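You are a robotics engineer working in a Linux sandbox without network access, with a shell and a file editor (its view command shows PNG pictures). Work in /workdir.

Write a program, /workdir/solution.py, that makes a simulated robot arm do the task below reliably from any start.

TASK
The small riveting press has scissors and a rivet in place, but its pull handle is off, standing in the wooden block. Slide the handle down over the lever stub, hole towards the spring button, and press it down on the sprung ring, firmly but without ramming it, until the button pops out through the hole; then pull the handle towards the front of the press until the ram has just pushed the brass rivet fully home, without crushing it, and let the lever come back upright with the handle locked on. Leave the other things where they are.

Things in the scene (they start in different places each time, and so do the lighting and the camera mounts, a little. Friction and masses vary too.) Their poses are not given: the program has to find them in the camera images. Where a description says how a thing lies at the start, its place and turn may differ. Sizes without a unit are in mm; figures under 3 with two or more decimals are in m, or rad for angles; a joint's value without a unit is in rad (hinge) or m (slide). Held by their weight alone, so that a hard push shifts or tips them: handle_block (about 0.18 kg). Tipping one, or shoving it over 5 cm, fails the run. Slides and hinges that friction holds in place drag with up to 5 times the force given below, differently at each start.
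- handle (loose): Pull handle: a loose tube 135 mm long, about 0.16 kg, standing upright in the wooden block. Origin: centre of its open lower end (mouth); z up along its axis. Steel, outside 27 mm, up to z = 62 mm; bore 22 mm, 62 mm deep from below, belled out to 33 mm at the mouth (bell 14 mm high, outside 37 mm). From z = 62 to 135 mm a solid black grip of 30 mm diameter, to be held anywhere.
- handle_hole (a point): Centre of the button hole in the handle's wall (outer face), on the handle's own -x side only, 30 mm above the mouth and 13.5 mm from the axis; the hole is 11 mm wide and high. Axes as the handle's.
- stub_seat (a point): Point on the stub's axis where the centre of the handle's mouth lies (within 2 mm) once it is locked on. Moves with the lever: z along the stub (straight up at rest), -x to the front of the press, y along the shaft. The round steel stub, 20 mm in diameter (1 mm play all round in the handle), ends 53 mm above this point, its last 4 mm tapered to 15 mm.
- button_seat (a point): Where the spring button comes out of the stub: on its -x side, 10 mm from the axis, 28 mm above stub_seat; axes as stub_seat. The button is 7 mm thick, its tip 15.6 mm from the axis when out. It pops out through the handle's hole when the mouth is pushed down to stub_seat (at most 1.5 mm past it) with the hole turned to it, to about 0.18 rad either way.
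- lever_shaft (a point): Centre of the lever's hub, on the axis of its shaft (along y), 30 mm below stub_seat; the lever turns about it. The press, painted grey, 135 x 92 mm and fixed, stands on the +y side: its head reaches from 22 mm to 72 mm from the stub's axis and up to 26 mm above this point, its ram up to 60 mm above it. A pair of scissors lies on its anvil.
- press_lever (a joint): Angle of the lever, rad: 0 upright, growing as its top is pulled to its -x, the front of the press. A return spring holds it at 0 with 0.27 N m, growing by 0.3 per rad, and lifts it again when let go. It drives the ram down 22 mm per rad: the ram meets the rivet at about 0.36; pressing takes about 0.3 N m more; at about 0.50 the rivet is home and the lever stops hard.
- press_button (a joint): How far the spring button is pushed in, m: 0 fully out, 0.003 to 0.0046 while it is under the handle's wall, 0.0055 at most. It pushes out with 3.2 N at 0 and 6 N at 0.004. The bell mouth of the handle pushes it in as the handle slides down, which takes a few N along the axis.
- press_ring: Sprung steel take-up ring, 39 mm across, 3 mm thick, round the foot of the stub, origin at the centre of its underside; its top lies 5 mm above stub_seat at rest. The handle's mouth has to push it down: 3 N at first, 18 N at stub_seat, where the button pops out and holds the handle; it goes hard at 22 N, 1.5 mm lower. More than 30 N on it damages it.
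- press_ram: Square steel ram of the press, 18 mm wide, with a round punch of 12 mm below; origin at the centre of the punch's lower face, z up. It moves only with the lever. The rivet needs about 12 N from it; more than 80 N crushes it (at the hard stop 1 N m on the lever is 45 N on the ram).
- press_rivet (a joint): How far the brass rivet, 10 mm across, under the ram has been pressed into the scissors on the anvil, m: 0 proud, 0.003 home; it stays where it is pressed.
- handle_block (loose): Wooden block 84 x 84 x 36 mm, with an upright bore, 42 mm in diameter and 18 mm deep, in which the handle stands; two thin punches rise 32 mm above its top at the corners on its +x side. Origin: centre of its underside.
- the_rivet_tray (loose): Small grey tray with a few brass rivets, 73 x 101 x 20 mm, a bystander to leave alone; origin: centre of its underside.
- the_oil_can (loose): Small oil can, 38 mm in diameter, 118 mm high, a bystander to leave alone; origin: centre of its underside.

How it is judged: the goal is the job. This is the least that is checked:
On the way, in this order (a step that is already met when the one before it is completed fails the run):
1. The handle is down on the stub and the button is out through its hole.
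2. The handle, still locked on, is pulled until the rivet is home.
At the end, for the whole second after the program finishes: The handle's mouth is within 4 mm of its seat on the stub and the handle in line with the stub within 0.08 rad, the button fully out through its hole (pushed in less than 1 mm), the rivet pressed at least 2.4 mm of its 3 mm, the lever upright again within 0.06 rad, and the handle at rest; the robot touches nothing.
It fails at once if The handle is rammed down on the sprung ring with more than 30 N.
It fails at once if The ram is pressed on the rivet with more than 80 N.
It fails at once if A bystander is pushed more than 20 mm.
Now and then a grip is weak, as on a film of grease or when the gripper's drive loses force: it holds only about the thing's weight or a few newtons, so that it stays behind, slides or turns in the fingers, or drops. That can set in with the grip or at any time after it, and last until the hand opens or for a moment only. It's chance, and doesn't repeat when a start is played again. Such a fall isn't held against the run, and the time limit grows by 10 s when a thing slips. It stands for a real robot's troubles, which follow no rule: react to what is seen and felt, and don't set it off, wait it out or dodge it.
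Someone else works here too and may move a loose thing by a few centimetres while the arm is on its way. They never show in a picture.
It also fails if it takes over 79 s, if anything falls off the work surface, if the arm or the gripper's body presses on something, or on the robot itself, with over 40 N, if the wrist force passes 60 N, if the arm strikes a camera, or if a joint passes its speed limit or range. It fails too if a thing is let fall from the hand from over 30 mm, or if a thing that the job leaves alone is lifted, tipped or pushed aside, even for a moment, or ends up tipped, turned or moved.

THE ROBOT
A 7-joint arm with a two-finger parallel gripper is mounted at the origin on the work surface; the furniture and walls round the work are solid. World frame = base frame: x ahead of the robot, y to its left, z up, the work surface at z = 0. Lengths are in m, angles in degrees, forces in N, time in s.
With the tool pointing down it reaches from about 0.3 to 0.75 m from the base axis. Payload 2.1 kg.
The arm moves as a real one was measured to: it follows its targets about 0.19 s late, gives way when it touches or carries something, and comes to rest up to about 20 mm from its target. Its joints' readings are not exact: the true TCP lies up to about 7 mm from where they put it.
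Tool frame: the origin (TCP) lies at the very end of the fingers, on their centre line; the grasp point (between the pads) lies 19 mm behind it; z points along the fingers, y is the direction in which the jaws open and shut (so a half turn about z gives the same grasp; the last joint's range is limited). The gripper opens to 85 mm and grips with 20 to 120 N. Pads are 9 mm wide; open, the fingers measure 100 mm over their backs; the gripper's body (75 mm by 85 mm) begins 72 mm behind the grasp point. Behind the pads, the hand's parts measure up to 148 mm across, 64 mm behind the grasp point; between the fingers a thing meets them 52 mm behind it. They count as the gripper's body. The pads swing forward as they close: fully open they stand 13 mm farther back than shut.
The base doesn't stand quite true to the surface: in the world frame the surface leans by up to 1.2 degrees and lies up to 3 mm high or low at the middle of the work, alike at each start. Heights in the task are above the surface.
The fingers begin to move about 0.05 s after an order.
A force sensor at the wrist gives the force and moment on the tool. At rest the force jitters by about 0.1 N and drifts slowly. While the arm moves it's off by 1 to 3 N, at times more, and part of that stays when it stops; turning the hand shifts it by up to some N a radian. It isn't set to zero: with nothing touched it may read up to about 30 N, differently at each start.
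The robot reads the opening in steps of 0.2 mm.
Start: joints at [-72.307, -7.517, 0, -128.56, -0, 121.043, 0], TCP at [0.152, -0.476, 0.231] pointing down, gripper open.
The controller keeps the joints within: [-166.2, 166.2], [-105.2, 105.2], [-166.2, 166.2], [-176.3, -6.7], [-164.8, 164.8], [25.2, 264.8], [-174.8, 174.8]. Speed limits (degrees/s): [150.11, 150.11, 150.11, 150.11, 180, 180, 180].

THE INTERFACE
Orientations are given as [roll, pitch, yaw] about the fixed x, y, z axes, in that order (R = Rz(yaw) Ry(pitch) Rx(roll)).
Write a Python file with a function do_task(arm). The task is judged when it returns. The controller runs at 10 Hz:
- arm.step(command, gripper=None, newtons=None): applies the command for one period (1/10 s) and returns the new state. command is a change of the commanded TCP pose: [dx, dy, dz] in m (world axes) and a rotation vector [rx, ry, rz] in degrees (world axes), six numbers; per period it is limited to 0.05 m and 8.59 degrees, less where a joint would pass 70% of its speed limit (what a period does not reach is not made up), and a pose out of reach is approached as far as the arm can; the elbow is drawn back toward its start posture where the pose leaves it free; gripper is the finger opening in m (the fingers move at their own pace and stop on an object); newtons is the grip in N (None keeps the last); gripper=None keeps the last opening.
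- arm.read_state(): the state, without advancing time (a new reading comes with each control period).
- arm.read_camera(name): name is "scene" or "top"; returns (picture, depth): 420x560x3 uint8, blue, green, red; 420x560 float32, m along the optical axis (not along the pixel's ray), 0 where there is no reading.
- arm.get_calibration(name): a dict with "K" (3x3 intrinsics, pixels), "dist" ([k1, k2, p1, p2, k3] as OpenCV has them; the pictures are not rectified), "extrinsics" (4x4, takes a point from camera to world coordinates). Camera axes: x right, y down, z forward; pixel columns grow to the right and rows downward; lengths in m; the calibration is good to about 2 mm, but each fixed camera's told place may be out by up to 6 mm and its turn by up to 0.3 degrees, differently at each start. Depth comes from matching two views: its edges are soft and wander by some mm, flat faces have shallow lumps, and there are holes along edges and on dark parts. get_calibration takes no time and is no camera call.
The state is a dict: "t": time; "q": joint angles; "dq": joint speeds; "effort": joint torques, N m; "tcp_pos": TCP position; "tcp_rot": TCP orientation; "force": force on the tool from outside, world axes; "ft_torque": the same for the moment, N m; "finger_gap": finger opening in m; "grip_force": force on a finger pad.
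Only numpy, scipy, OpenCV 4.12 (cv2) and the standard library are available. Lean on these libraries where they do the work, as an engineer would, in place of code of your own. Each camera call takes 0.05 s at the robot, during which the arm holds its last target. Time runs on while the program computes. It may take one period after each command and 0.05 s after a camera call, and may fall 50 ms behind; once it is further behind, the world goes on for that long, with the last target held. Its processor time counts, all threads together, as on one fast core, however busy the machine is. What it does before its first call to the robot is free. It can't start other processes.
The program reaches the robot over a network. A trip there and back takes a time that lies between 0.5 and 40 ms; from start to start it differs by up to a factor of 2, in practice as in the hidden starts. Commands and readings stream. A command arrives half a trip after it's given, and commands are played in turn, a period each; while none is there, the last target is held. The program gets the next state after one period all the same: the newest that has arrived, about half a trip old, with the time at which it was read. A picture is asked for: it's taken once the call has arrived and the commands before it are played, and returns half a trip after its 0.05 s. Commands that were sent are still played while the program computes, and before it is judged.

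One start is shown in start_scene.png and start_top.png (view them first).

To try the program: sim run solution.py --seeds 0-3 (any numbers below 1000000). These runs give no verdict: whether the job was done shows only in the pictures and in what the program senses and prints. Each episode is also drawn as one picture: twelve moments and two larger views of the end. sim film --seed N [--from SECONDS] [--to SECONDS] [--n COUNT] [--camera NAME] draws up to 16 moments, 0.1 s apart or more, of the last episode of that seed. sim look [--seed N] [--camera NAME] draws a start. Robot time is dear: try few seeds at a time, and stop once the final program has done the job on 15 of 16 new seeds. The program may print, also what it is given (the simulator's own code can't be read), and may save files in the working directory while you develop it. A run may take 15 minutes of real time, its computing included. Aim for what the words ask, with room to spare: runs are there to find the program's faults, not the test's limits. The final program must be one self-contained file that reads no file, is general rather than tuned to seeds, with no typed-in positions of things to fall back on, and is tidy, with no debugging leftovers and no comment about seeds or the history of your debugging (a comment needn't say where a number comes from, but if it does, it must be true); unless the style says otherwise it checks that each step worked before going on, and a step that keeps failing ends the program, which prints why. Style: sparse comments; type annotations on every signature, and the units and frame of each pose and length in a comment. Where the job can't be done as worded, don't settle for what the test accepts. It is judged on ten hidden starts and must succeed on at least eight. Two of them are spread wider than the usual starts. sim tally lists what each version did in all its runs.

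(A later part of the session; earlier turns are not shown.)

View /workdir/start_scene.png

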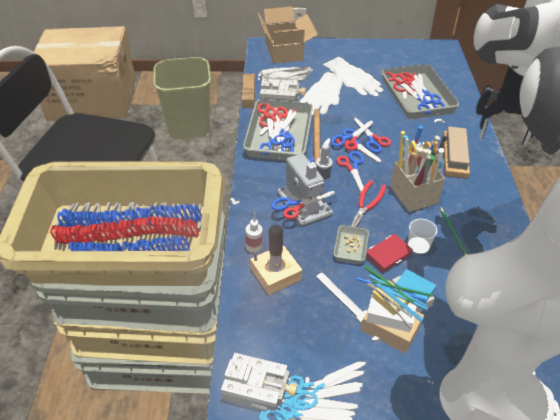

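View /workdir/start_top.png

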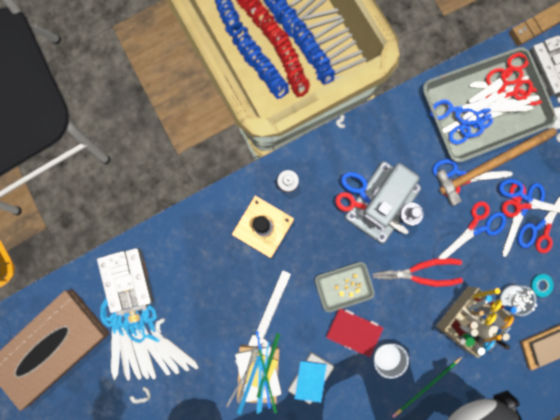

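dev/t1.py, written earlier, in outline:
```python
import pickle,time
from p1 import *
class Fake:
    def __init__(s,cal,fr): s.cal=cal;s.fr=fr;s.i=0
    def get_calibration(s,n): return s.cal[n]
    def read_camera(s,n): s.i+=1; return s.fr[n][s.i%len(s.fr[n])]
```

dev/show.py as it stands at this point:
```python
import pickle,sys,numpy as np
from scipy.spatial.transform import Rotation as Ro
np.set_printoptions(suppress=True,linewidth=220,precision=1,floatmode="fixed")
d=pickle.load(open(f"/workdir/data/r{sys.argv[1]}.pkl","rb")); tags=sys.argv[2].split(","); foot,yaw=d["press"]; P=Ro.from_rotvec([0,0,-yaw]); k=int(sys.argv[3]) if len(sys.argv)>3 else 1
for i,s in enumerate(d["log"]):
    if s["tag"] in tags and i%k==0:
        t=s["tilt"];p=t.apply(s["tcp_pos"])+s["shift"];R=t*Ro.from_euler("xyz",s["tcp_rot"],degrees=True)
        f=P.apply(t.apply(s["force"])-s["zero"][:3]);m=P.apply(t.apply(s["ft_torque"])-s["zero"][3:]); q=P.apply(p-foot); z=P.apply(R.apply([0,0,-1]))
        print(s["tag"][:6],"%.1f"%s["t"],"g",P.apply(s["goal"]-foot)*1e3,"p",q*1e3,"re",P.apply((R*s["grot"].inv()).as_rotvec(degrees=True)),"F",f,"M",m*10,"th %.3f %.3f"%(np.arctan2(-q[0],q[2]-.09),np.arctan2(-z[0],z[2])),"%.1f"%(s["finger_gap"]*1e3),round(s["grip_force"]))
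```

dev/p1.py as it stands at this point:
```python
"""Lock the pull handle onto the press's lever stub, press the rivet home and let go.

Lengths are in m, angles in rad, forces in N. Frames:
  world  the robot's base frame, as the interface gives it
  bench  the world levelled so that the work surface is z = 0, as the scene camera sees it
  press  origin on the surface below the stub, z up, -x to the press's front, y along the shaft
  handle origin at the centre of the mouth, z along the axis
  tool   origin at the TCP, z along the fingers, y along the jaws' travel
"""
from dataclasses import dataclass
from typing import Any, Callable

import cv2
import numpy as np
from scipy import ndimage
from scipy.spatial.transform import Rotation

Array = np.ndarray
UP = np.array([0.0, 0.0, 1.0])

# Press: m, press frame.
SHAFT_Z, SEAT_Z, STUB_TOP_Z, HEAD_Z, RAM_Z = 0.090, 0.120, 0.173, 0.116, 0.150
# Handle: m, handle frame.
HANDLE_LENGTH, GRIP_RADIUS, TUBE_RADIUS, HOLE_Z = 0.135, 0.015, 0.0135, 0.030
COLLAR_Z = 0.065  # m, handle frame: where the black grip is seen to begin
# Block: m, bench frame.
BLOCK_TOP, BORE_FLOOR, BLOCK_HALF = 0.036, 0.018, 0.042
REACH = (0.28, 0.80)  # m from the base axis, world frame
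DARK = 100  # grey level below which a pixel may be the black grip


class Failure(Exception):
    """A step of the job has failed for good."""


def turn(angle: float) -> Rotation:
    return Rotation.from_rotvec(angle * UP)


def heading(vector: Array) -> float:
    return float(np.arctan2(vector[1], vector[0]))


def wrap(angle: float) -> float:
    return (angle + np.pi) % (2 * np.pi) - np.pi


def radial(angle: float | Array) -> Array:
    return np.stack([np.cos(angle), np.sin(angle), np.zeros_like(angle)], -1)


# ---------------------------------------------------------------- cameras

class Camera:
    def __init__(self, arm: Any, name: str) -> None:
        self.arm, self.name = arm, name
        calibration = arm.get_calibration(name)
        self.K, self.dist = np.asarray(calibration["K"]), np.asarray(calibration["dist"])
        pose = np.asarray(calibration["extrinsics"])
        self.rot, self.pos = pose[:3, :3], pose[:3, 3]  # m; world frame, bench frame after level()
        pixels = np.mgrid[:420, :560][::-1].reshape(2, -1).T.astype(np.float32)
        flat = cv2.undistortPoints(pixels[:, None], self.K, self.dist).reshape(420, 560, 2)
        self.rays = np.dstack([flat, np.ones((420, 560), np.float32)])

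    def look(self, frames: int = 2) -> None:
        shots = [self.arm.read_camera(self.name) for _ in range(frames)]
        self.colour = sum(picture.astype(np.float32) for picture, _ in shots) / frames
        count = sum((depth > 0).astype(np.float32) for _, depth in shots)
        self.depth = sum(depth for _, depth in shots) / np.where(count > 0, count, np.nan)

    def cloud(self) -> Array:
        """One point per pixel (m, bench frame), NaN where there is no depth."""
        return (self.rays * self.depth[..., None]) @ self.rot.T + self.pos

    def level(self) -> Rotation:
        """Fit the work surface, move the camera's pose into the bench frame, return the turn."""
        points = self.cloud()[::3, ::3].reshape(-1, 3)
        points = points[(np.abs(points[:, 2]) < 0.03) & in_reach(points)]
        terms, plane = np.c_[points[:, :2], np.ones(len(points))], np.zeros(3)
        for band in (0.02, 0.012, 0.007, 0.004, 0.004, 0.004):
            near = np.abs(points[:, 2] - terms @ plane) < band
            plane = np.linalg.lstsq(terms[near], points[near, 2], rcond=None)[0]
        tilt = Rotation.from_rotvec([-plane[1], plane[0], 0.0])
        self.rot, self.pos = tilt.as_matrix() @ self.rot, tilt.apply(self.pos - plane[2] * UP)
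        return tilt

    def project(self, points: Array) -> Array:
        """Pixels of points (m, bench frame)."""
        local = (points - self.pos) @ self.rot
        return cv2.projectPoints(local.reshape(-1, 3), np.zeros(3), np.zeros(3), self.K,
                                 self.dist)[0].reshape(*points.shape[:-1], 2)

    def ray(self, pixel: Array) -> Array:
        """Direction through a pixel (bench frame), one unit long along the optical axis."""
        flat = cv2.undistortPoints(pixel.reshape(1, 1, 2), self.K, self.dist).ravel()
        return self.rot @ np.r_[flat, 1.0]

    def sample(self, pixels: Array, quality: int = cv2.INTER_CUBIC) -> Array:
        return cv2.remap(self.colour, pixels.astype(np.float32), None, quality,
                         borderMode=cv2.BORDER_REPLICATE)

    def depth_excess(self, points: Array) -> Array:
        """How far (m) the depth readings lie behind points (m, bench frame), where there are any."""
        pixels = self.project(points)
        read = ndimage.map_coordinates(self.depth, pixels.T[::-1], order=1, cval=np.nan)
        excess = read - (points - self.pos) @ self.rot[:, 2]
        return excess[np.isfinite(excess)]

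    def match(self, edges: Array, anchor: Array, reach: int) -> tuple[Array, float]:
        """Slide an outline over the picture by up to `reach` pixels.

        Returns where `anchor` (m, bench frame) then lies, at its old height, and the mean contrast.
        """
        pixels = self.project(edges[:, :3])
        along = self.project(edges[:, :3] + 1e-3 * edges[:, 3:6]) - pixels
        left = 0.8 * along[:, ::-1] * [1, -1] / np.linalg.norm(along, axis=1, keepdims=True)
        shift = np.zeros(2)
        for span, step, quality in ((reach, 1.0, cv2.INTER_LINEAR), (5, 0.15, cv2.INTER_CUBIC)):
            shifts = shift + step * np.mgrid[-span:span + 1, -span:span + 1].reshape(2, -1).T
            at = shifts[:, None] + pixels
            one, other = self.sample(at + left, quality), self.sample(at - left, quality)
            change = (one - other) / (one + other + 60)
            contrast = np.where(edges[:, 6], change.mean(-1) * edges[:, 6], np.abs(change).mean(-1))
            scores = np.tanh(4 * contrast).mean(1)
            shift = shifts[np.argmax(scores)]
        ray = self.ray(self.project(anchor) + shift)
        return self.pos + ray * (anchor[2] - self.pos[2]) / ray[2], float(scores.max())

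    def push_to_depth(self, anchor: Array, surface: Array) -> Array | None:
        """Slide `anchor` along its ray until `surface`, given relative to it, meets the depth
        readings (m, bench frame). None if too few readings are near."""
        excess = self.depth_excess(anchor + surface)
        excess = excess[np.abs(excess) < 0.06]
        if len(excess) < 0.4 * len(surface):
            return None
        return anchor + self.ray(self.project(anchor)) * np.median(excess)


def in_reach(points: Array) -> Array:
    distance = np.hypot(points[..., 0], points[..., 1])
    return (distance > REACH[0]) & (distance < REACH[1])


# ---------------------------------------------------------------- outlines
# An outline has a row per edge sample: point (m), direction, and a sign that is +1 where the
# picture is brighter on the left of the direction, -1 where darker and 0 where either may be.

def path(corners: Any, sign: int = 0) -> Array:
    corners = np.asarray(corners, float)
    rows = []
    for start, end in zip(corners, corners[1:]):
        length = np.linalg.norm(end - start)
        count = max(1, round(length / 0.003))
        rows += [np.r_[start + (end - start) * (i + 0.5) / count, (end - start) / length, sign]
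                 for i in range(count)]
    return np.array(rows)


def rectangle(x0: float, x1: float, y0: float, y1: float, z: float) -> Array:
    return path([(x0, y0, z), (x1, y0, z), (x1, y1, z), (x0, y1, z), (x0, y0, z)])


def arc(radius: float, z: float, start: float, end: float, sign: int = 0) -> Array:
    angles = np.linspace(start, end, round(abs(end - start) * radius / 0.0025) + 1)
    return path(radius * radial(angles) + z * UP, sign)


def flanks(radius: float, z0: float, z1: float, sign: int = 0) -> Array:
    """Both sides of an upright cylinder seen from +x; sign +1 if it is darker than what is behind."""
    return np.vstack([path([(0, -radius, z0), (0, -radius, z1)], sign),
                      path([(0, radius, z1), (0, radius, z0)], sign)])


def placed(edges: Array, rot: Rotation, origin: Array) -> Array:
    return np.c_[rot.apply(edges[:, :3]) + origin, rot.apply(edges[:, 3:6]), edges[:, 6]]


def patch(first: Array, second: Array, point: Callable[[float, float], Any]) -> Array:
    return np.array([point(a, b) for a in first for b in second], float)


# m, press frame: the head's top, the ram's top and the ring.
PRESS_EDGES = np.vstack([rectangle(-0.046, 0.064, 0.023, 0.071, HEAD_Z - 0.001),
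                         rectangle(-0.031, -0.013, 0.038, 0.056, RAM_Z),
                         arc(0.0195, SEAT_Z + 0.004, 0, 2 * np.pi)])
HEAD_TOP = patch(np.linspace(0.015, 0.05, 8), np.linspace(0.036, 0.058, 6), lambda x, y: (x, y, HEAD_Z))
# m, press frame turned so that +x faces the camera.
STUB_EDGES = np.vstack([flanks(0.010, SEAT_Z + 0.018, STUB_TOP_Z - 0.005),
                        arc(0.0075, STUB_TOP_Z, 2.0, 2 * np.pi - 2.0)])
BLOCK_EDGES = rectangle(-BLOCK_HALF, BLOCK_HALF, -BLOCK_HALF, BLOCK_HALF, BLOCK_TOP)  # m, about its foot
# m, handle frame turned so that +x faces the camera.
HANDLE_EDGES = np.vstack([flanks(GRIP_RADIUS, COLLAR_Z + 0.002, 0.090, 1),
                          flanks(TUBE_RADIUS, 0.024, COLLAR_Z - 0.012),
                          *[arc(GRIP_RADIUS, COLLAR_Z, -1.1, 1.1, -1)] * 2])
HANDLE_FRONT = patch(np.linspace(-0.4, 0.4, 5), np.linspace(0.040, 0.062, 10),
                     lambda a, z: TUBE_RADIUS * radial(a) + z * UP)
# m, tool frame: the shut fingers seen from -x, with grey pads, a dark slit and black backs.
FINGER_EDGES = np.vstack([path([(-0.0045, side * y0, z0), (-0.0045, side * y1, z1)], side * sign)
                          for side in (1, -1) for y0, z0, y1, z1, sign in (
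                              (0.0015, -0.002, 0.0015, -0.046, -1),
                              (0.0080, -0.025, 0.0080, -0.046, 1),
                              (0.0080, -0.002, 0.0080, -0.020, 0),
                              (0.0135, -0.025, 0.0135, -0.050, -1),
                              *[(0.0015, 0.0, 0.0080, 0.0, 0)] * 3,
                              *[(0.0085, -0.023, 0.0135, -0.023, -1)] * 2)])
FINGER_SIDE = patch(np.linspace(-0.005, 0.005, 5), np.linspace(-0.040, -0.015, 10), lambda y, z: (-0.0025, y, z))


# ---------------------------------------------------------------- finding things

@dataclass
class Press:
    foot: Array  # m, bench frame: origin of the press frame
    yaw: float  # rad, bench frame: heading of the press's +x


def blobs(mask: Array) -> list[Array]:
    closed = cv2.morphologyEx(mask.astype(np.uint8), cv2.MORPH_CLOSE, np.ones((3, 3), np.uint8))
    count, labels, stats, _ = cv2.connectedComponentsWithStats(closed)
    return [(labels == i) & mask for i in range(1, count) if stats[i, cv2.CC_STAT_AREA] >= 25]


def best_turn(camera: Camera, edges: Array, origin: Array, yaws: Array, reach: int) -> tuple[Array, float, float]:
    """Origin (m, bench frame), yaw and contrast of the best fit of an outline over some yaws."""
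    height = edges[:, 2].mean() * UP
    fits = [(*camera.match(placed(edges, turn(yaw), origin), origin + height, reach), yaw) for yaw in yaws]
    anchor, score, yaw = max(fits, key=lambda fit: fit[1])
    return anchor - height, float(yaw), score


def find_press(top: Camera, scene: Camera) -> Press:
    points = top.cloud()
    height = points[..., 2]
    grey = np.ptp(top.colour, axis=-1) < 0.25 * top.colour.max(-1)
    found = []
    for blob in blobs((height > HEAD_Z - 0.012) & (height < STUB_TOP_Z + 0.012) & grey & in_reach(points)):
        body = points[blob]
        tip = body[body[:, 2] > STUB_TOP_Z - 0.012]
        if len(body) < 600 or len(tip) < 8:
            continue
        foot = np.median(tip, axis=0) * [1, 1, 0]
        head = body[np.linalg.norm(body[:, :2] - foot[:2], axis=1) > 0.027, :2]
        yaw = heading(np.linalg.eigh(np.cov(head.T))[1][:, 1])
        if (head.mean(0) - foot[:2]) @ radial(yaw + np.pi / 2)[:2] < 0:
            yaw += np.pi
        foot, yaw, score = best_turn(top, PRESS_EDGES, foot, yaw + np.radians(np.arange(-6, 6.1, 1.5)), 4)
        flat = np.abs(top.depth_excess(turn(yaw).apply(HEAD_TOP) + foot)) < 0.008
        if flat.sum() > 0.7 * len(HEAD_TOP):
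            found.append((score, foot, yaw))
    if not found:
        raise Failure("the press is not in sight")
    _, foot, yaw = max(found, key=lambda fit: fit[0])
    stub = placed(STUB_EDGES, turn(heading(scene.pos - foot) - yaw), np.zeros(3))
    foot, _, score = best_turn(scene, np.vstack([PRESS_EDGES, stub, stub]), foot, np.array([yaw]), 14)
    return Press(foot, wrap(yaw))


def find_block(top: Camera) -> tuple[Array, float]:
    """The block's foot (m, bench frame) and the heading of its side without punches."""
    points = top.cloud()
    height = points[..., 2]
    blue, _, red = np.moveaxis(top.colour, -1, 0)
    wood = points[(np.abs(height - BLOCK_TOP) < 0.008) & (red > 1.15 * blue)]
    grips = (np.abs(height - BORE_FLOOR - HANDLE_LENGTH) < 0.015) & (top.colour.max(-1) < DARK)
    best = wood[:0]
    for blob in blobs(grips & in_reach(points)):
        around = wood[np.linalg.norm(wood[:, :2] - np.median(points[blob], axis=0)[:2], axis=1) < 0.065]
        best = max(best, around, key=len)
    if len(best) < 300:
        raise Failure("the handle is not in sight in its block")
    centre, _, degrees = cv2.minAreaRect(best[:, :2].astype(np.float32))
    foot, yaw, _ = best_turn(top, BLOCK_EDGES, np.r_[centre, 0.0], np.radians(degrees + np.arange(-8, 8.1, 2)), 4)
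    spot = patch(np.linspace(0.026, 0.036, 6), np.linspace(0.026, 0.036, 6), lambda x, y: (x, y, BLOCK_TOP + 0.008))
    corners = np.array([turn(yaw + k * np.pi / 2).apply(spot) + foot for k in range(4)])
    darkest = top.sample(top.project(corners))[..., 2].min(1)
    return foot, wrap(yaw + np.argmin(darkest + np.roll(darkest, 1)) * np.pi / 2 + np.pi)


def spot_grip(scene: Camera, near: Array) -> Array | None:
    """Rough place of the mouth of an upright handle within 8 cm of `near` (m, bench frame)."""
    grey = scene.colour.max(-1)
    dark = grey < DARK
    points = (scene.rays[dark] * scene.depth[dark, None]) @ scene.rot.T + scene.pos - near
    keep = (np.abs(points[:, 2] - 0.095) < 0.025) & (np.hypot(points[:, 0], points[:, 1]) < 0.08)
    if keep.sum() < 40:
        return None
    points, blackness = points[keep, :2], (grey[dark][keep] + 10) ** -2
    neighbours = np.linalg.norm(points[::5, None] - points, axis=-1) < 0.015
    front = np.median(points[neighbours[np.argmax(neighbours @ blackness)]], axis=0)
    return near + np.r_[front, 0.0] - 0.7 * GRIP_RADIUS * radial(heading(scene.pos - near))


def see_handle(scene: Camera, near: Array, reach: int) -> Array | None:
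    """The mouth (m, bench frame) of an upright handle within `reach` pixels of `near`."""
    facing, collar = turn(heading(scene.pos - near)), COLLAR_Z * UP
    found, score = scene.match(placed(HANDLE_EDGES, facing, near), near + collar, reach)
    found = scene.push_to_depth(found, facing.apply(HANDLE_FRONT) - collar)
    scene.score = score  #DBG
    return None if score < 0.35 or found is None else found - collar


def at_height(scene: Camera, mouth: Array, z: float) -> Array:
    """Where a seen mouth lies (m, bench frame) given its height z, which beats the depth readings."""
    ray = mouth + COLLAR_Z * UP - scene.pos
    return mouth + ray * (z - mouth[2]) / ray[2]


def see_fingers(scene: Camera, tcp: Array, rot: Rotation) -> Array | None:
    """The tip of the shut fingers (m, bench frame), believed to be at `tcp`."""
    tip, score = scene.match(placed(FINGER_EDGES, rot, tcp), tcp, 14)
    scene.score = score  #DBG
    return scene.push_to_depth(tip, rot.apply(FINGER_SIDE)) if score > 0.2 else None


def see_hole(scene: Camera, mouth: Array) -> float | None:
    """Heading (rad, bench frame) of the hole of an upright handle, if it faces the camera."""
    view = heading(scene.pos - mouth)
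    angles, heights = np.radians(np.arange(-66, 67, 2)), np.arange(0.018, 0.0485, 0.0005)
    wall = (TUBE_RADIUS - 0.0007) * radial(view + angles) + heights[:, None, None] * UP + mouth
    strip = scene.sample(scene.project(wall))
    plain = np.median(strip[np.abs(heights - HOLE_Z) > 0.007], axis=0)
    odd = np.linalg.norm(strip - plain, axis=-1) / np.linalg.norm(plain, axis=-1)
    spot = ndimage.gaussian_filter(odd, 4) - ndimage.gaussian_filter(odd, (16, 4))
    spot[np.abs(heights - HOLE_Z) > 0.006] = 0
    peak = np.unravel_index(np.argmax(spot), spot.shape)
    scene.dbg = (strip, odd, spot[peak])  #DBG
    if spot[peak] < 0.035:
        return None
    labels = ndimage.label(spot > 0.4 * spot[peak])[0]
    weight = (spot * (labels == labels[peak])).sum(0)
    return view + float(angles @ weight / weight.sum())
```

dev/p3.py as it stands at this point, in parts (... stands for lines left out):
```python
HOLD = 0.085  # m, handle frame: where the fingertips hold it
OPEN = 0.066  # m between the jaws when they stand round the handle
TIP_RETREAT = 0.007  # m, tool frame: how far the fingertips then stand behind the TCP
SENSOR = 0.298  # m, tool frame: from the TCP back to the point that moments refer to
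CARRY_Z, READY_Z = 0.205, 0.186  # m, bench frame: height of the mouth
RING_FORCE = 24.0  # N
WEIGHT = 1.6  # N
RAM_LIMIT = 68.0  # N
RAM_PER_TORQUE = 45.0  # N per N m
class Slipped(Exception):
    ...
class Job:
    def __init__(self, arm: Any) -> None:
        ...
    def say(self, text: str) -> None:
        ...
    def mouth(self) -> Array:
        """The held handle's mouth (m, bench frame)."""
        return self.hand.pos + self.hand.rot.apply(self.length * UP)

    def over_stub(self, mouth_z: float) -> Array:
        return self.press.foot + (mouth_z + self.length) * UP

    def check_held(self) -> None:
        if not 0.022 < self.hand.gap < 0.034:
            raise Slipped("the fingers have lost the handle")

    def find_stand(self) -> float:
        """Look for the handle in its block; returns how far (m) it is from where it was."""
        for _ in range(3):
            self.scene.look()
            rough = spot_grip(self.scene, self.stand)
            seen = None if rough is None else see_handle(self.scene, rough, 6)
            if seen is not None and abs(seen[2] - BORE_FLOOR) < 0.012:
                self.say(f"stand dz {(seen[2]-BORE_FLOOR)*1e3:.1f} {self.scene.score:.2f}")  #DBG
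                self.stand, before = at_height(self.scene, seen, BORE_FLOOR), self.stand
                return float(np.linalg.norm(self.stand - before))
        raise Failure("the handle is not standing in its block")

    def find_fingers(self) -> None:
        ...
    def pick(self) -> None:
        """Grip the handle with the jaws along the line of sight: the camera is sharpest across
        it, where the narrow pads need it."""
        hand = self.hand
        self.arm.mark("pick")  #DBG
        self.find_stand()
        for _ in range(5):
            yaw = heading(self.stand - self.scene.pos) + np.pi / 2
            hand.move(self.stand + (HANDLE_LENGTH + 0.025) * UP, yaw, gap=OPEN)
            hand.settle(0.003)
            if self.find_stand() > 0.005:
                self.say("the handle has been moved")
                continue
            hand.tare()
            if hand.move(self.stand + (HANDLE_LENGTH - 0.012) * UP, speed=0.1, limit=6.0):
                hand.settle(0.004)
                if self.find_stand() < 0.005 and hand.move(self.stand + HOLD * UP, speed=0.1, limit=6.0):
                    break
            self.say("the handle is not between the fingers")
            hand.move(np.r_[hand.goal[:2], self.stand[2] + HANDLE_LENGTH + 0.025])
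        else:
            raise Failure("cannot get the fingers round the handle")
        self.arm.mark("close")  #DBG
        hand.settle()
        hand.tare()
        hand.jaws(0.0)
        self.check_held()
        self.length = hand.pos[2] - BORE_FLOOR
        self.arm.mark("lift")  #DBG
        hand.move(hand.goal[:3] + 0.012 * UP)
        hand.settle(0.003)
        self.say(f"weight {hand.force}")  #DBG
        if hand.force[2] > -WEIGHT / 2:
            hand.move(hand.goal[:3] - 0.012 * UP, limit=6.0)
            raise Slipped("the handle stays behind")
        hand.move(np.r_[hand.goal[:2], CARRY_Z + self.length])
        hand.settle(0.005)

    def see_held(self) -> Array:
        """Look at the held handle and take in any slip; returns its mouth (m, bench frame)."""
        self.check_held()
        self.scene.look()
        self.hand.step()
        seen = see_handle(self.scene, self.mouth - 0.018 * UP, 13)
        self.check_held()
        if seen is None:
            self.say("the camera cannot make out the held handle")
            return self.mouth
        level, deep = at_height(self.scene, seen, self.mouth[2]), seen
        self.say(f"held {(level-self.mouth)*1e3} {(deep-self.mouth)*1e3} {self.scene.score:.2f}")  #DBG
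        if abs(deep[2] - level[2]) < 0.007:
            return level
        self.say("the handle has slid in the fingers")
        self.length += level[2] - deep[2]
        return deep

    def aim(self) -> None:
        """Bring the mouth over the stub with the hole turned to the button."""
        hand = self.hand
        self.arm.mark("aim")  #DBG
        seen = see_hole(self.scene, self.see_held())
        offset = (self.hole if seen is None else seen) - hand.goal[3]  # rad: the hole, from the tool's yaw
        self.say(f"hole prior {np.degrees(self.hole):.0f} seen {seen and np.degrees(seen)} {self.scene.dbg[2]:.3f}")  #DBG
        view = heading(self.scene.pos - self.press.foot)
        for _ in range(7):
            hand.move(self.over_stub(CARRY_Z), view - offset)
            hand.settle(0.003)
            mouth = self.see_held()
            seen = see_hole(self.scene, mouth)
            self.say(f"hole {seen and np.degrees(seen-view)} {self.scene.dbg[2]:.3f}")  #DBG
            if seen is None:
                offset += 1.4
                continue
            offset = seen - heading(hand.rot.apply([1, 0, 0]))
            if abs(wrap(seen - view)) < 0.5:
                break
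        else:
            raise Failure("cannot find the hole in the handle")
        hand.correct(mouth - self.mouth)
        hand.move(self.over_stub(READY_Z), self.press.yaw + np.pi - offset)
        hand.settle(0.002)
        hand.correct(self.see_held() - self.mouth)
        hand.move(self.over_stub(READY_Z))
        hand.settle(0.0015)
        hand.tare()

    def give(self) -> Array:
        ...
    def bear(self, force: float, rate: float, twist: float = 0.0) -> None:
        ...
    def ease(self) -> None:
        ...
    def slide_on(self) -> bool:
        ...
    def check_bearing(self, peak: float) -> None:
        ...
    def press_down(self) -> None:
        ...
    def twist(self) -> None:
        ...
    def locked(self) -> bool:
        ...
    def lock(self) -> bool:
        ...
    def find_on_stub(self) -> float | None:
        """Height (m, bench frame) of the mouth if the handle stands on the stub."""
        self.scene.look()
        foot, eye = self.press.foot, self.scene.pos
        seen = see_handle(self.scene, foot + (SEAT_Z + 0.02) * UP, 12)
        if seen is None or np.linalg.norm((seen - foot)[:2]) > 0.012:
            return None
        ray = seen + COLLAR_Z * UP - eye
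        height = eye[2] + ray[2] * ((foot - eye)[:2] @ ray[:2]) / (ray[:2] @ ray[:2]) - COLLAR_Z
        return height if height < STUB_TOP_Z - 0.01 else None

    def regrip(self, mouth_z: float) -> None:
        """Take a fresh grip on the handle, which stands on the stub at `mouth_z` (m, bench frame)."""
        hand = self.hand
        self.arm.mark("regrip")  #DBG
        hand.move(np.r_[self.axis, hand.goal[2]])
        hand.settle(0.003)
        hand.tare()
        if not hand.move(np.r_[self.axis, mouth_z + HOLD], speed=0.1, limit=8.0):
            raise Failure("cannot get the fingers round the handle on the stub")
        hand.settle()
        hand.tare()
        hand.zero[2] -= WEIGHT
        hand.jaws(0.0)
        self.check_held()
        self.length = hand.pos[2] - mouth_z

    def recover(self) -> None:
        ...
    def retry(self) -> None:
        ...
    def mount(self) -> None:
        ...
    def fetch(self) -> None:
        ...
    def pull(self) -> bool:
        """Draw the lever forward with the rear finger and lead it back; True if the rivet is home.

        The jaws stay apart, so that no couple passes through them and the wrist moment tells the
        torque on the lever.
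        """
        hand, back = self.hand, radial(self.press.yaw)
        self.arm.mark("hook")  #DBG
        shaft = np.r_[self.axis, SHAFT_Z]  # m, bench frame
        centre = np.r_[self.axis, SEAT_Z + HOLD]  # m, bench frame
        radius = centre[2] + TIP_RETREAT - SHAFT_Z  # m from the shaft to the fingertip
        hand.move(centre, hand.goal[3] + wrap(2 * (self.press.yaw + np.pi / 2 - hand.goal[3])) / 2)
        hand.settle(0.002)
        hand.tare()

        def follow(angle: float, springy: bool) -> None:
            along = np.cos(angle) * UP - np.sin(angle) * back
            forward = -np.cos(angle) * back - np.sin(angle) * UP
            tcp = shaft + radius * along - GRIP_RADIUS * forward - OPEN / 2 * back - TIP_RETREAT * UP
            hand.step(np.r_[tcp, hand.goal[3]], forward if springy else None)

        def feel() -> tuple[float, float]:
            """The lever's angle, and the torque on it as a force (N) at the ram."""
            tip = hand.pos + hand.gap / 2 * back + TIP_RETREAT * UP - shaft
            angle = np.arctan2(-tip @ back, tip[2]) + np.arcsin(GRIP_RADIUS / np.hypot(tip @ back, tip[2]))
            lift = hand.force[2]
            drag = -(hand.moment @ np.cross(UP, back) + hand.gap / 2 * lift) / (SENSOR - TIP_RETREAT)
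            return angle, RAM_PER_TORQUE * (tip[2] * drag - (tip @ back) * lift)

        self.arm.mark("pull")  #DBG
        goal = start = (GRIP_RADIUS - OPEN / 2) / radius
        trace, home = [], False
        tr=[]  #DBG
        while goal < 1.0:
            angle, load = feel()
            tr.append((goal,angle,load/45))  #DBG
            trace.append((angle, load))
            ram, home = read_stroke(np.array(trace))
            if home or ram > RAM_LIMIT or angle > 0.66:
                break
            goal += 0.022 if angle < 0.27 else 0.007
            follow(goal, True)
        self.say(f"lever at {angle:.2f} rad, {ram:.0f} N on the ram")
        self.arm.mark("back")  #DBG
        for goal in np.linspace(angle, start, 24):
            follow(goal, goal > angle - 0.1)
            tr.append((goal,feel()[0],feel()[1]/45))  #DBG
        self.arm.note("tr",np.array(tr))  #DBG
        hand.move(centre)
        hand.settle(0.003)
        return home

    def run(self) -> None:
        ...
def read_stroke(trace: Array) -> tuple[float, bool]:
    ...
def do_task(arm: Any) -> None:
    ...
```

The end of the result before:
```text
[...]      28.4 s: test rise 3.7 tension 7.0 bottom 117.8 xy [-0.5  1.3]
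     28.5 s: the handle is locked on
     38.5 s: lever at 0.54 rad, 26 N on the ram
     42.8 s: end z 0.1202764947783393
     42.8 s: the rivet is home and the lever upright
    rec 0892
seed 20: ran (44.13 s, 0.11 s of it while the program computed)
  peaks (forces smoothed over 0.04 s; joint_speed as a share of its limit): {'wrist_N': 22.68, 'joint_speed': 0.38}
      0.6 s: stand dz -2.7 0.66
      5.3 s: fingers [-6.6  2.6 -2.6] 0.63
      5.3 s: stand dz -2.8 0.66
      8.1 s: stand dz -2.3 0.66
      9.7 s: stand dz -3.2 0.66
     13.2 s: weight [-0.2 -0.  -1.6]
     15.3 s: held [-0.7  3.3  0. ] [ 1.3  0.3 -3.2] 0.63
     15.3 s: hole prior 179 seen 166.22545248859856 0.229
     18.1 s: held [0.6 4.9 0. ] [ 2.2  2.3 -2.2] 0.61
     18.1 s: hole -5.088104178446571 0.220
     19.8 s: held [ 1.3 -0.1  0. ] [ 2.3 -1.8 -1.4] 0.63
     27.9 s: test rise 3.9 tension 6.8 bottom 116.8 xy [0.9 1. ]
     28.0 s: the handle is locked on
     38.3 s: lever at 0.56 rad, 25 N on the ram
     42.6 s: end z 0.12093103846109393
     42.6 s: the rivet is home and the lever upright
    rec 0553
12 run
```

```bash
cd /workdir/dev; python3 - <<'E'
def rep(a,b):
    global s
    assert a in s,a
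    s=s.replace(a,b)
s=open("p1.py").read()
rep("lambda a, z: TUBE_RADIUS * radial(a) + z * UP","lambda a, z: (TUBE_RADIUS - 0.002) * radial(a) + z * UP")
rep("score < 0.35","score < 0.28")
rep('''def see_fingers''','''def height_over(scene: Camera, mouth: Array, place: Array) -> float:
    """Height (m, bench frame) of a seen mouth that is known to lie over `place`."""
    ray = mouth + COLLAR_Z * UP - scene.pos
    return mouth[2] + ray[2] * ((place - mouth)[:2] @ ray[:2]) / (ray[:2] @ ray[:2])


def see_fingers''')
open("p1.py","w").write(s)
s=open("p3.py").read()
a=s.index('        self.say(f"weight');b=s.index("            hand.move(hand.goal[:3] - 0.012")
s=s[:a]+'''        self.scene.look()
        seen = see_handle(self.scene, self.mouth, 6)
        self.say(f"lifted {seen is not None and (height_over(self.scene, seen, self.mouth)-self.mouth[2])*1e3} {hand.force}")  #DBG
        risen = seen is not None and height_over(self.scene, seen, self.mouth) > self.mouth[2] - 0.006
        if not risen and hand.force[2] > -0.7 * WEIGHT:
'''+s[b:]
a=s.index("        level, deep = at_height");b=s.index("    def aim")
s=s[:a]+'''        slip = self.mouth[2] - seen[2]
        self.say(f"held {(at_height(self.scene, seen, self.mouth[2])-self.mouth)*1e3} slip {slip*1e3:.1f} {self.scene.score:.2f}")  #DBG
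        if abs(slip) > 0.007:
            self.say("the handle has slid in the fingers")
        self.length += slip * min(1.0, (slip / 0.007) ** 4)  # a few mm are depth noise
        return at_height(self.scene, seen, self.mouth[2])

'''+s[b:]
a=s.index("        foot, eye = ");b=s.index("        return height if")
s=s[:a]+'''        foot = self.press.foot
        seen = see_handle(self.scene, foot + (SEAT_Z + 0.02) * UP, 12)
        if seen is None or np.linalg.norm((seen - foot)[:2]) > 0.012:
            return None
        height = height_over(self.scene, seen, foot)
'''+s[b:]
rep('''self.say(f"stand dz {(seen[2]-BORE_FLOOR)*1e3:.1f} {self.scene.score:.2f}")''','''(np.linalg.norm((seen-self.stand)[:2])>.015 and self.hand.state["t"]>1) and self.say(f"stand MOVED {(seen-self.stand)*1e3} {self.scene.score:.2f}")''')
open("p3.py","w").write(s)
E
cat > inj.py <<'E'

_step=_Rec.step
def _inj(s,c,g=None,n=None):
    f=s.__dict__.setdefault("f",dict(n=0,on=False,done=False))
    if s.tag==FAULT[0] and not f["done"] and not f["on"]:
        f["n"]+=1
        if f["n"]>=FAULT[1]: f["on"]=True; f["k"]=0; print("INJECT",FAULT)
    if f["on"]:
        f["k"]+=1
        if g is not None and g>0.05: f["on"]=False; f["done"]=True
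        elif f["k"]>FAULT[3]: f["on"]=False; f["done"]=True; g=0.
        else: g,n=FAULT[2],20
    return _step(s,c,g,n)
_Rec.step=_inj
E
mk(){ (cat p1.py p2.py p3.py rec.py; echo "FAULT=$2"; cat inj.py) > $1; }
mk f1.py '("lift",1,0.031,999)'; mk f2.py '("press",6,0.0298,999)'; mk f3.py '("insert",22,0.031,999)'
(cat p1.py p2.py p3.py rec.py | sed 's/self.press.yaw + np.pi - offset)/self.press.yaw + np.pi - offset + 0.38)/') > f4.py
cd ..; for i in 1 2 3 4; do sim run dev/f$i.py --seeds 2$i | grep -v "drawn\|printed"; done
```

```text
seed 21: ran (53.7 s, 0.07 s of it while the program computed)
  peaks (forces smoothed over 0.04 s; joint_speed as a share of its limit): {'wrist_N': 21.91, 'joint_speed': 0.38}
      5.8 s: fingers [ 0.   2.6 -1.8] 0.68
    INJECT ('lift', 1, 0.031, 999)
     13.6 s: lifted -18.197292878360383 [ 0.5 -0.1 -0.1]
     14.2 s: the handle stays behind
     22.3 s: lifted -3.333047293207388 [-0.1 -0.1 -2.4]
     24.5 s: held [-1.2  3.8  0. ] slip -1.5 0.66
     24.5 s: hole prior -167 seen 167.55677307035776 0.077
     28.0 s: held [2.  6.9 0. ] slip 2.5 0.66
     28.0 s: hole 10.218262066873832 0.201
     29.7 s: held [-0.4 -0.9  0. ] slip 0.7 0.65
     37.6 s: test rise 3.4 tension 6.0 bottom 116.9 xy [ 2.2 -1.6]
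     37.7 s: the handle is locked on
     47.9 s: lever at 0.54 rad, 26 N on the ram
     52.2 s: end z 0.15363550664895903
    Stopped: the handle is not seen upright on its seat
    rec 8323
1 run
seed 22: ran (51.86 s, 0.09 s of it while the program computed)
  peaks (forces smoothed over 0.04 s; joint_speed as a share of its limit): {'wrist_N': 22.9, 'joint_speed': 0.38}
      6.2 s: fingers [-11.8   4.8   0.3] 0.55
     14.1 s: lifted -0.011070523920238967 [-0.   0.5 -1.8]
     16.4 s: held [-0.   2.4  0. ] slip -1.2 0.60
     16.4 s: hole prior 170 seen 150.98117137166406 0.157
     19.9 s: held [3.2 5.7 0. ] slip 1.1 0.60
     19.9 s: hole 0.2733871939626839 0.183
     22.0 s: held [-1.2 -1.3  0. ] slip -0.7 0.62
    INJECT ('press', 6, 0.0298, 999)
     27.9 s: the fingers slide down the handle
     37.1 s: test rise 3.9 tension 6.4 bottom 116.1 xy [-0.9  0.1]
     37.2 s: the handle is locked on
     46.1 s: lever at 0.53 rad, 25 N on the ram
     50.4 s: end z 0.1617250384367369
    Stopped: the handle is not seen upright on its seat
    rec 8997
1 run
seed 23: ran (57.54 s, 0.08 s of it while the program computed)
  peaks (forces smoothed over 0.04 s; joint_speed as a share of its limit): {'wrist_N': 6.12, 'joint_speed': 0.38}
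      5.2 s: fingers [-7.   4.2 -1.8] 0.71
     13.1 s: lifted -1.4996368660517567 [-0.3  0.3 -2.1]
     15.2 s: held [-3.6  6.9  0. ] slip 2.8 0.63
     15.2 s: hole prior -169 seen 181.60324771144005 0.126
     17.9 s: held [-0.5 11.4  0. ] slip 6.2 0.62
     17.9 s: hole 6.960415918520923 0.278
     19.9 s: held [-0.6 -2.3  0. ] slip 0.7 0.56
    INJECT ('insert', 22, 0.031, 999)
     25.3 s: the fingers slide down the handle
     30.9 s: the fingers have lost the handle
     37.4 s: the fingers have lost the handle
     43.9 s: the fingers have lost the handle
     50.1 s: the fingers have lost the handle
     56.2 s: the fingers have lost the handle
    Stopped: the handle does not lock on
    rec 1998
1 run
seed 24: ran (52.63 s, 0.09 s of it while the program computed)
  peaks (forces smoothed over 0.04 s; joint_speed as a share of its limit): {'wrist_N': 23.4, 'joint_speed': 0.38}
      5.3 s: fingers [-4.5  8.2 -4.8] 0.64
     13.2 s: lifted -0.5012942096116885 [-0.5  0.1 -1.6]
     15.4 s: held [0.5 3.3 0. ] slip -0.5 0.68
     15.4 s: hole prior -158 seen 178.55098591499646 0.102
     19.0 s: held [3.8 5.9 0. ] slip 1.5 0.61
     19.0 s: hole 10.015016503978915 0.255
     20.6 s: held [ 0.7 -0.2  0. ] slip 2.0 0.78
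     27.7 s: test rise 7.1 tension -3.9 bottom 116.9 xy [ 1.6 -0.1]
     27.8 s: the button has not caught; turning the handle
     36.3 s: test rise 3.8 tension 6.7 bottom 117.0 xy [2.6 0.6]
     36.4 s: the handle is locked on
     46.8 s: lever at 0.56 rad, 24 N on the ram
     51.1 s: end z 0.1223009940839221
     51.1 s: the rivet is home and the lever upright
    rec 0901
1 run
```

```bash
cd /workdir/dev; cat > v11.py <<'E'
import pickle,sys
from t1 import *
rows=[]
for k,tag,j in (("8323","leave",0),("8997","leave",0),("1998","recover",0),("1998","recover",2)):
    d=pickle.load(open(f"../data/r{k}.pkl","rb"));sc=Camera(Fake(d["cal"],None),"scene");sc.rot,sc.pos=d["cam"];foot=d["press"][0]
    sh=[s for s in d["shots"] if s[1]==tag]
    sc.arm.fr={"scene":[sh[j][3],sh[j+1][3]]};sc.look(2); r=see_handle(sc,foot+.14*UP,12); print(r,sc.score,(r-foot)*1e3); see_handle(sc,foot+.122*UP,3);print(sc.score)
    rows.append(draw(sc,placed(HANDLE_EDGES,turn(heading(sc.pos-foot)),r)[::2],foot+.21*UP,37,6))
cv2.imwrite("../pics/z1.png",np.hstack(rows))
E
python3 v11.py; python3 show.py 1998 insert,press,recover,regrip 4 | cut -c1-180 | head -40
```

View /workdir/pics/z1.png

```text
[ 0.6 -0.3  0.2] 0.6034307395157748 [ -0.4   0.5 154.1]
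0.647945125528861
[ 0.6 -0.2  0.2] 0.44801791680984193 [ -0.4   1.8 163.1]
0.5071580974779739
[ 0.5 -0.3  0.1] 0.5793220478869054 [  9.3  -2.6 140.6]
0.1944070943012548
[ 0.5 -0.3  0.1] 0.5876327850560062 [  8.9  -4.6 140.5]
0.18085178514454023
insert 21.3 g [  0.0   0.0 271.0] p [  0.6   0.4 274.7] re [ 0.1 -0.0  0.2] F [ 0.2 -0.4 -0.3] M [-0.1 -0.1  0.0] th -0.003 0.000 27.7 79
insert 21.7 g [  0.0   0.0 263.0] p [  0.1   0.2 267.0] re [ 0.1 -0.2  0.2] F [ 0.8 -0.5 -0.5] M [-0.1  0.0 -0.1] th -0.001 0.003 27.7 79
insert 22.1 g [  0.0   0.0 255.0] p [ -1.2   0.2 260.2] re [ 0.1 -0.2  0.2] F [ 0.1  0.0 -0.3] M [-0.2  0.1 -0.0] th 0.007 0.003 27.7 79
insert 22.5 g [  0.0   0.0 247.0] p [ -0.5   0.2 253.4] re [ 0.1 -0.1  0.2] F [-0.1 -0.1 -0.6] M [-0.0 -0.1  0.1] th 0.003 0.002 27.7 79
insert 22.9 g [  0.0  -0.0 239.0] p [  0.1  -0.7 245.1] re [-0.0 -0.2  0.2] F [ 0.3 -0.1 -0.2] M [-0.7 -0.8  0.1] th -0.001 0.003 27.7 79
insert 23.3 g [  0.1  -0.1 231.0] p [  0.3  -0.7 237.4] re [-0.0 -0.2  0.2] F [ 0.3 -0.8  1.3] M [-0.4 -0.1  0.1] th -0.002 0.003 30.0 0
insert 23.7 g [  0.1  -0.1 223.0] p [ -0.1  -0.3 233.0] re [-0.0 -0.2  0.1] F [-0.4  0.3  1.6] M [-0.7  0.2  0.1] th 0.001 0.003 31.0 0
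insert 24.1 g [  0.1  -0.1 215.0] p [  0.0  -0.6 225.0] re [-0.0 -0.1  0.1] F [-0.1 -0.9  1.9] M [-1.6  0.2  0.0] th -0.000 0.002 31.0 0
insert 24.5 g [  0.1  -0.1 207.0] p [  0.2  -0.8 217.5] re [-0.0 -0.1  0.1] F [-0.3 -0.7  1.3] M [-2.1 -0.1  0.0] th -0.001 0.002 31.0 0
press 24.9 g [  0.0  -0.1 217.5] p [  1.0  -0.3 216.3] re [-0.0 -0.2  0.1] F [-0.4 -0.7  1.2] M [-2.1  0.6 -0.0] th -0.008 0.003 31.0 0
press 25.3 g [  0.1  -0.3 217.5] p [ -3.2  -0.7 207.4] re [-0.0  0.9  0.0] F [ 0.7 -0.7  1.5] M [-2.4 -1.2 -0.0] th 0.028 -0.015 31.0 0
recove 25.7 g [  0.1  -0.3 207.4] p [ -0.3   1.0 208.2] re [0.0 0.3 0.2] F [-0.0  0.0  1.3] M [-0.0 -0.2  0.0] th 0.002 -0.006 63.2 0
recove 26.1 g [  0.1  -0.3 215.6] p [  2.2   0.1 212.8] re [ 0.0 -0.3  0.1] F [-0.2 -0.2  1.0] M [-0.1  0.3  0.1] th -0.018 0.006 65.9 0
recove 26.5 g [  0.1  -0.3 255.5] p [  4.0   0.4 234.5] re [ 0.1 -0.5  0.0] F [0.4 0.3 2.3] M [-0.1  0.1  0.1] th -0.028 0.009 65.9 0
recove 26.9 g [  0.1  -0.3 272.4] p [  3.2   0.5 274.3] re [ 0.1 -0.8  0.0] F [0.3 0.3 0.3] M [-0.2  0.3 -0.2] th -0.017 0.013 65.9 0
recove 27.3 g [  0.1  -0.3 272.4] p [  1.6   0.1 275.7] re [ 0.0 -0.4  0.0] F [0.1 0.4 1.1] M [-0.1  0.1  0.1] th -0.009 0.008 65.9 0
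regrip 27.8 g [  0.2  -0.8 272.4] p [  1.4  -0.9 274.2] re [ 0.0 -0.3 -0.1] F [-0.1  0.1  1.3] M [-0.1  0.1  0.1] th -0.008 0.005 65.9 0
regrip 28.2 g [  0.2  -0.8 259.3] p [ -0.6  -0.7 271.1] re [ 0.0  0.1 -0.0] F [ 0.8  0.1 -0.1] M [ 0.1 -0.1 -0.0] th 0.003 -0.001 65.9 0
regrip 28.6 g [  0.2  -0.8 232.8] p [ -2.3  -0.8 244.7] re [ 0.0  0.5 -0.0] F [ 0.6 -1.0 -0.8] M [-0.0 -0.3 -0.0] th 0.015 -0.009 65.9 0
regrip 29.0 g [  0.2  -0.8 231.0] p [ -2.1  -0.9 228.7] re [-0.0  0.5 -0.1] F [-0.0 -0.1  0.2] M [ 0.1 -0.2 -0.0] th 0.015 -0.009 65.9 0
regrip 29.4 g [  0.2  -0.8 231.0] p [ -1.0  -0.8 229.0] re [-0.0  0.3 -0.0] F [0.2 0.1 0.2] M [ 0.2 -0.1 -0.0] th 0.007 -0.006 65.9 0
regrip 29.8 g [  0.2  -0.8 231.0] p [ -0.9  -0.8 229.9] re [-0.0  0.2 -0.0] F [ 0.6  0.1 -0.1] M [-0.0 -0.2 -0.2] th 0.006 -0.004 65.9 0
regrip 30.2 g [  0.2  -0.8 231.0] p [ -0.5  -0.8 230.2] re [-0.0  0.1 -0.0] F [-0.0 -0.3  0.1] M [ 0.0 -0.1  0.1] th 0.003 -0.003 65.9 0
regrip 30.6 g [  0.2  -0.8 231.0] p [ -0.2  -1.3 230.6] re [-0.0  0.1 -0.1] F [-0.1 -0.4  2.6] M [-2.6 -0.8  0.1] th 0.001 -0.001 19.1 15
recove 31.0 g [  0.2  -0.8 231.4] p [  0.0  -4.0 231.4] re [-0.2  0.0 -0.2] F [-4.1 -1.9  2.8] M [-5.0 13.5  0.1] th -0.000 -0.000 0.0 3
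recove 31.4 g [  0.2  -0.8 231.4] p [ -0.2  -1.4 231.4] re [-0.2  0.0  0.1] F [-0.6  0.3  2.1] M [0.2 0.1 0.0] th 0.001 -0.001 47.2 0
recove 31.8 g [  0.2  -0.8 233.6] p [ -0.2   1.0 231.4] re [-0.2  0.0  0.4] F [ 0.3 -0.1  1.7] M [ 0.1  0.1 -0.1] th 0.001 -0.001 65.9 0
recove 32.2 g [  0.2  -0.8 269.3] p [  4.5   0.2 247.0] re [-0.2 -0.7  0.3] F [-0.5  0.9  0.9] M [ 0.0  0.2 -0.0] th -0.029 0.012 65.9 0
recove 32.6 g [  0.2  -0.8 296.4] p [  3.8   0.3 290.2] re [-0.2 -0.8  0.3] F [-0.2 -0.1  2.0] M [-0.1  0.3 -0.0] th -0.019 0.015 65.9 0
recove 33.0 g [  0.2  -0.8 296.4] p [  2.4  -0.2 299.2] re [-0.2 -0.6  0.2] F [0.1 0.1 1.8] M [ 0.1  0.2 -0.0] th -0.011 0.010 65.9 0
regrip 33.6 g [  0.2  -0.8 296.4] p [  1.4  -0.9 297.5] re [-0.1 -0.3  0.1] F [0.4 0.0 1.6] M [ 0.0  0.1 -0.2] th -0.007 0.005 65.9 0
regrip 34.0 g [  0.2  -0.8 296.4] p [  1.0  -1.1 297.4] re [-0.1 -0.2  0.1] F [0.5 0.2 1.4] M [ 0.1  0.2 -0.1] th -0.005 0.004 65.9 0
regrip 34.4 g [  0.2  -0.8 273.8] p [ -1.9  -1.3 290.6] re [-0.1  0.4  0.1] F [-0.0 -0.2  1.4] M [ 0.2 -0.2 -0.0] th 0.009 -0.007 65.9 0
regrip 34.8 g [  0.2  -0.8 238.9] p [ -1.2  -1.9 254.4] re [-0.2  0.5  0.0] F [-0.7  0.7  0.6] M [ 0.2 -0.2 -0.0] th 0.008 -0.010 65.9 0
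regrip 35.2 g [  0.2  -0.8 232.2] p [ -2.4  -2.3 230.3] re [-0.2  0.6 -0.0] F [-0.3 -0.2  0.2] M [ 0.1 -0.1 -0.0] th 0.017 -0.010 65.9 0
regrip 35.6 g [  0.2  -0.8 232.2] p [ -0.9  -2.2 230.5] re [-0.2  0.3 -0.0] F [-0.7 -0.2 -0.1] M [ 0.0 -0.3  0.2] th 0.006 -0.005 65.9 0
regrip 36.0 g [  0.2  -0.8 232.2] p [ -0.8  -1.9 230.9] re [-0.1  0.3 -0.0] F [-0.4 -0.6 -0.3] M [-0.1 -0.3  0.1] th 0.006 -0.005 65.9 0
regrip 36.4 g [  0.2  -0.8 232.2] p [ -0.4  -1.5 231.5] re [-0.1  0.1 -0.0] F [-0.3 -0.5 -0.3] M [-0.1 -0.2  0.1] th 0.003 -0.002 65.9 0
regrip 36.8 g [  0.2  -0.8 232.2] p [ -0.4  -1.3 231.5] re [-0.1  0.1 -0.0] F [-0.0 -0.1  1.2] M [ 0.0 -0.1  0.0] th 0.003 -0.002 63.6 0
regrip 37.2 g [  0.2  -0.8 232.2] p [ -0.2  -1.5 232.6] re [-0.0  0.0 -0.1] F [-3.5 -1.9  2.5] M [-5.4 10.1  0.1] th 0.002 -0.000 4.2 2
```

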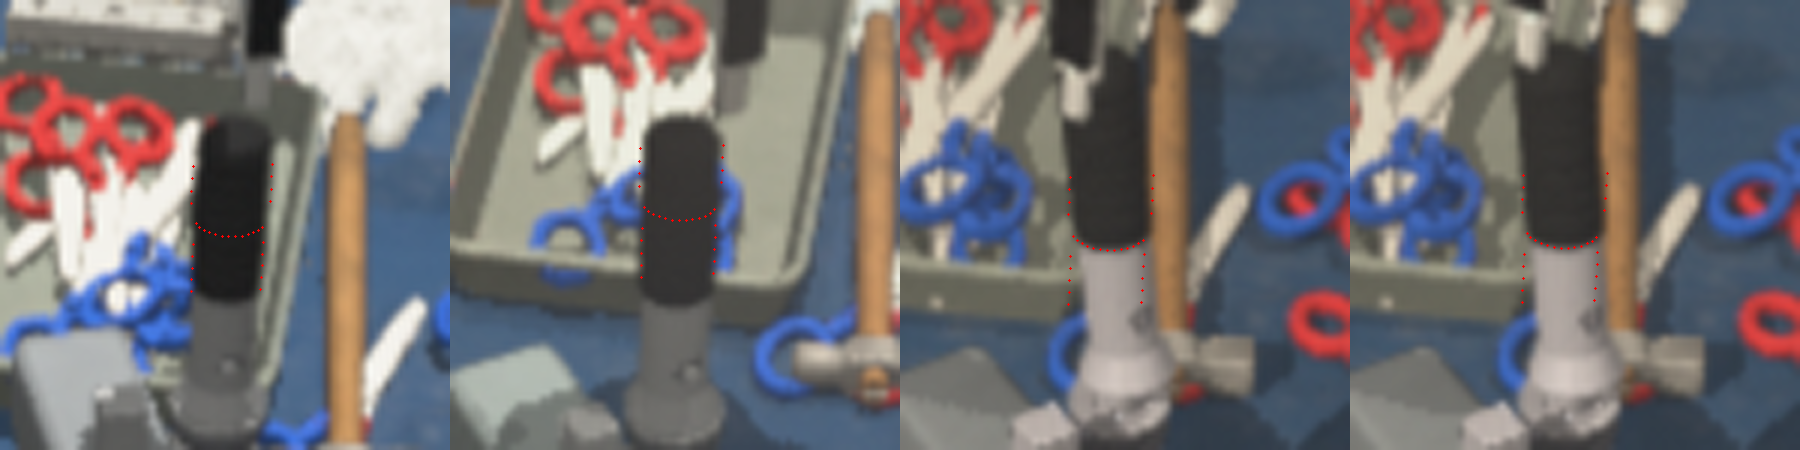

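```bash
cd /workdir/dev; python3 - <<'E'
def rep(a,b):
    global s
    assert a in s,a
    s=s.replace(a,b)
s=open("p1.py").read()
rep("*[arc(GRIP_RADIUS, COLLAR_Z, -1.1, 1.1, -1)] * 2]","*[arc(GRIP_RADIUS, COLLAR_Z, -1.1, 1.1, -1)] * 4]")
open("p1.py","w").write(s)
s=open("p3.py").read()
rep("(seen - foot)[:2]) > 0.012","(seen - foot)[:2]) > 0.018")
rep("height = height_over(self.scene, seen, foot)","height = (seen[2] + height_over(self.scene, seen, foot)) / 2")
rep('''        """Take a fresh grip on the handle, which stands on the stub at `mouth_z` (m, bench frame)."""''','''        """Take a fresh grip on the handle, which stands on the stub at `mouth_z` (m, bench frame).
        Resting on the button it leans to the back, so the jaws close in that direction."""''')
rep("hand.move(np.r_[self.axis, hand.goal[2]])","hand.move(np.r_[self.axis, hand.goal[2]], self.fore_and_aft())")
rep("hand.move(centre, hand.goal[3] + wrap(2 * (self.press.yaw + np.pi / 2 - hand.goal[3])) / 2)","hand.move(centre, self.fore_and_aft())")
rep('''    def check_held''','''    def fore_and_aft(self) -> float:
        """The yaw (rad, bench frame), nearest to the wrist's mid-range, with the jaws along the press's x."""
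        middle = heading(self.press.foot)
        return middle + wrap(2 * (self.press.yaw + np.pi / 2 - middle)) / 2

    def check_held''')
rep('''        hand.move(self.over_stub(READY_Z), self.press.yaw + np.pi - offset)''','''        self.hole = self.press.yaw + np.pi
        hand.move(self.over_stub(READY_Z), self.hole - offset)''')
open("p3.py","w").write(s)
E
cat > v12.py <<'E'
import pickle,sys,glob
from t1 import *
res={}
for f in sorted(glob.glob("../data/r*.pkl")):
    d=pickle.load(open(f,"rb"));sc=Camera(Fake(d["cal"],None),"scene");sc.rot,sc.pos=d["cam"];foot=d["press"][0]
    for tag in ("aim","leave"):
        sh=[s for s in d["shots"] if s[1]==tag]
        for j in range(0,len(sh),2):
            sc.arm.fr={"scene":[sh[j][3],sh[j+1][3]]};sc.look(2); s=d["log"][sh[j][0]-1]; m=s["tilt"].apply(s["tcp_pos"])+s["shift"]-.085*UP
            r=see_handle(sc,foot+.14*UP,12) if tag=="leave" else see_handle(sc,m-.018*UP,13)
            if r is None: print(f,tag,j,"none",sc.score);continue
            res.setdefault(tag+str(j),[]).append([*((r-(foot+.12*UP if tag=="leave" else m))*1e3),sc.score*100]); 
            if tag=="aim" and j==2: see_hole(sc,at_height(sc,r,m[2])); res.setdefault("hole",[]).append([sc.dbg[2]*100])
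for k,v in res.items(): v=np.array(v);print(k,len(v),"mean",v.mean(0),"min",v.min(0),"max",v.max(0))
E
OMP_NUM_THREADS=1 python3 v12.py
```

```text
aim0 24 mean [-0.1  3.1  0.2 67.3] min [-2.2  0.1 -3.3 44.8] max [ 1.7  6.6  2.2 76.8]
aim2 24 mean [ 3.1  3.5 -1.1 65. ] min [-0.  -1.6 -6.  40.3] max [ 5.9  7.4  1.1 80.6]
hole 24 mean [22.] min [8.5] max [30.8]
aim4 21 mean [-0.3 -0.4 -0.9 65.9] min [-4.4 -4.  -5.  37.9] max [ 2.4  8.3  2.3 79.4]
leave0 20 mean [ 0.8 -1.4 -0.5 66.3] min [-1.1 -4.  -2.8 52.2] max [ 2.7  1.4  2.3 79.1]
```

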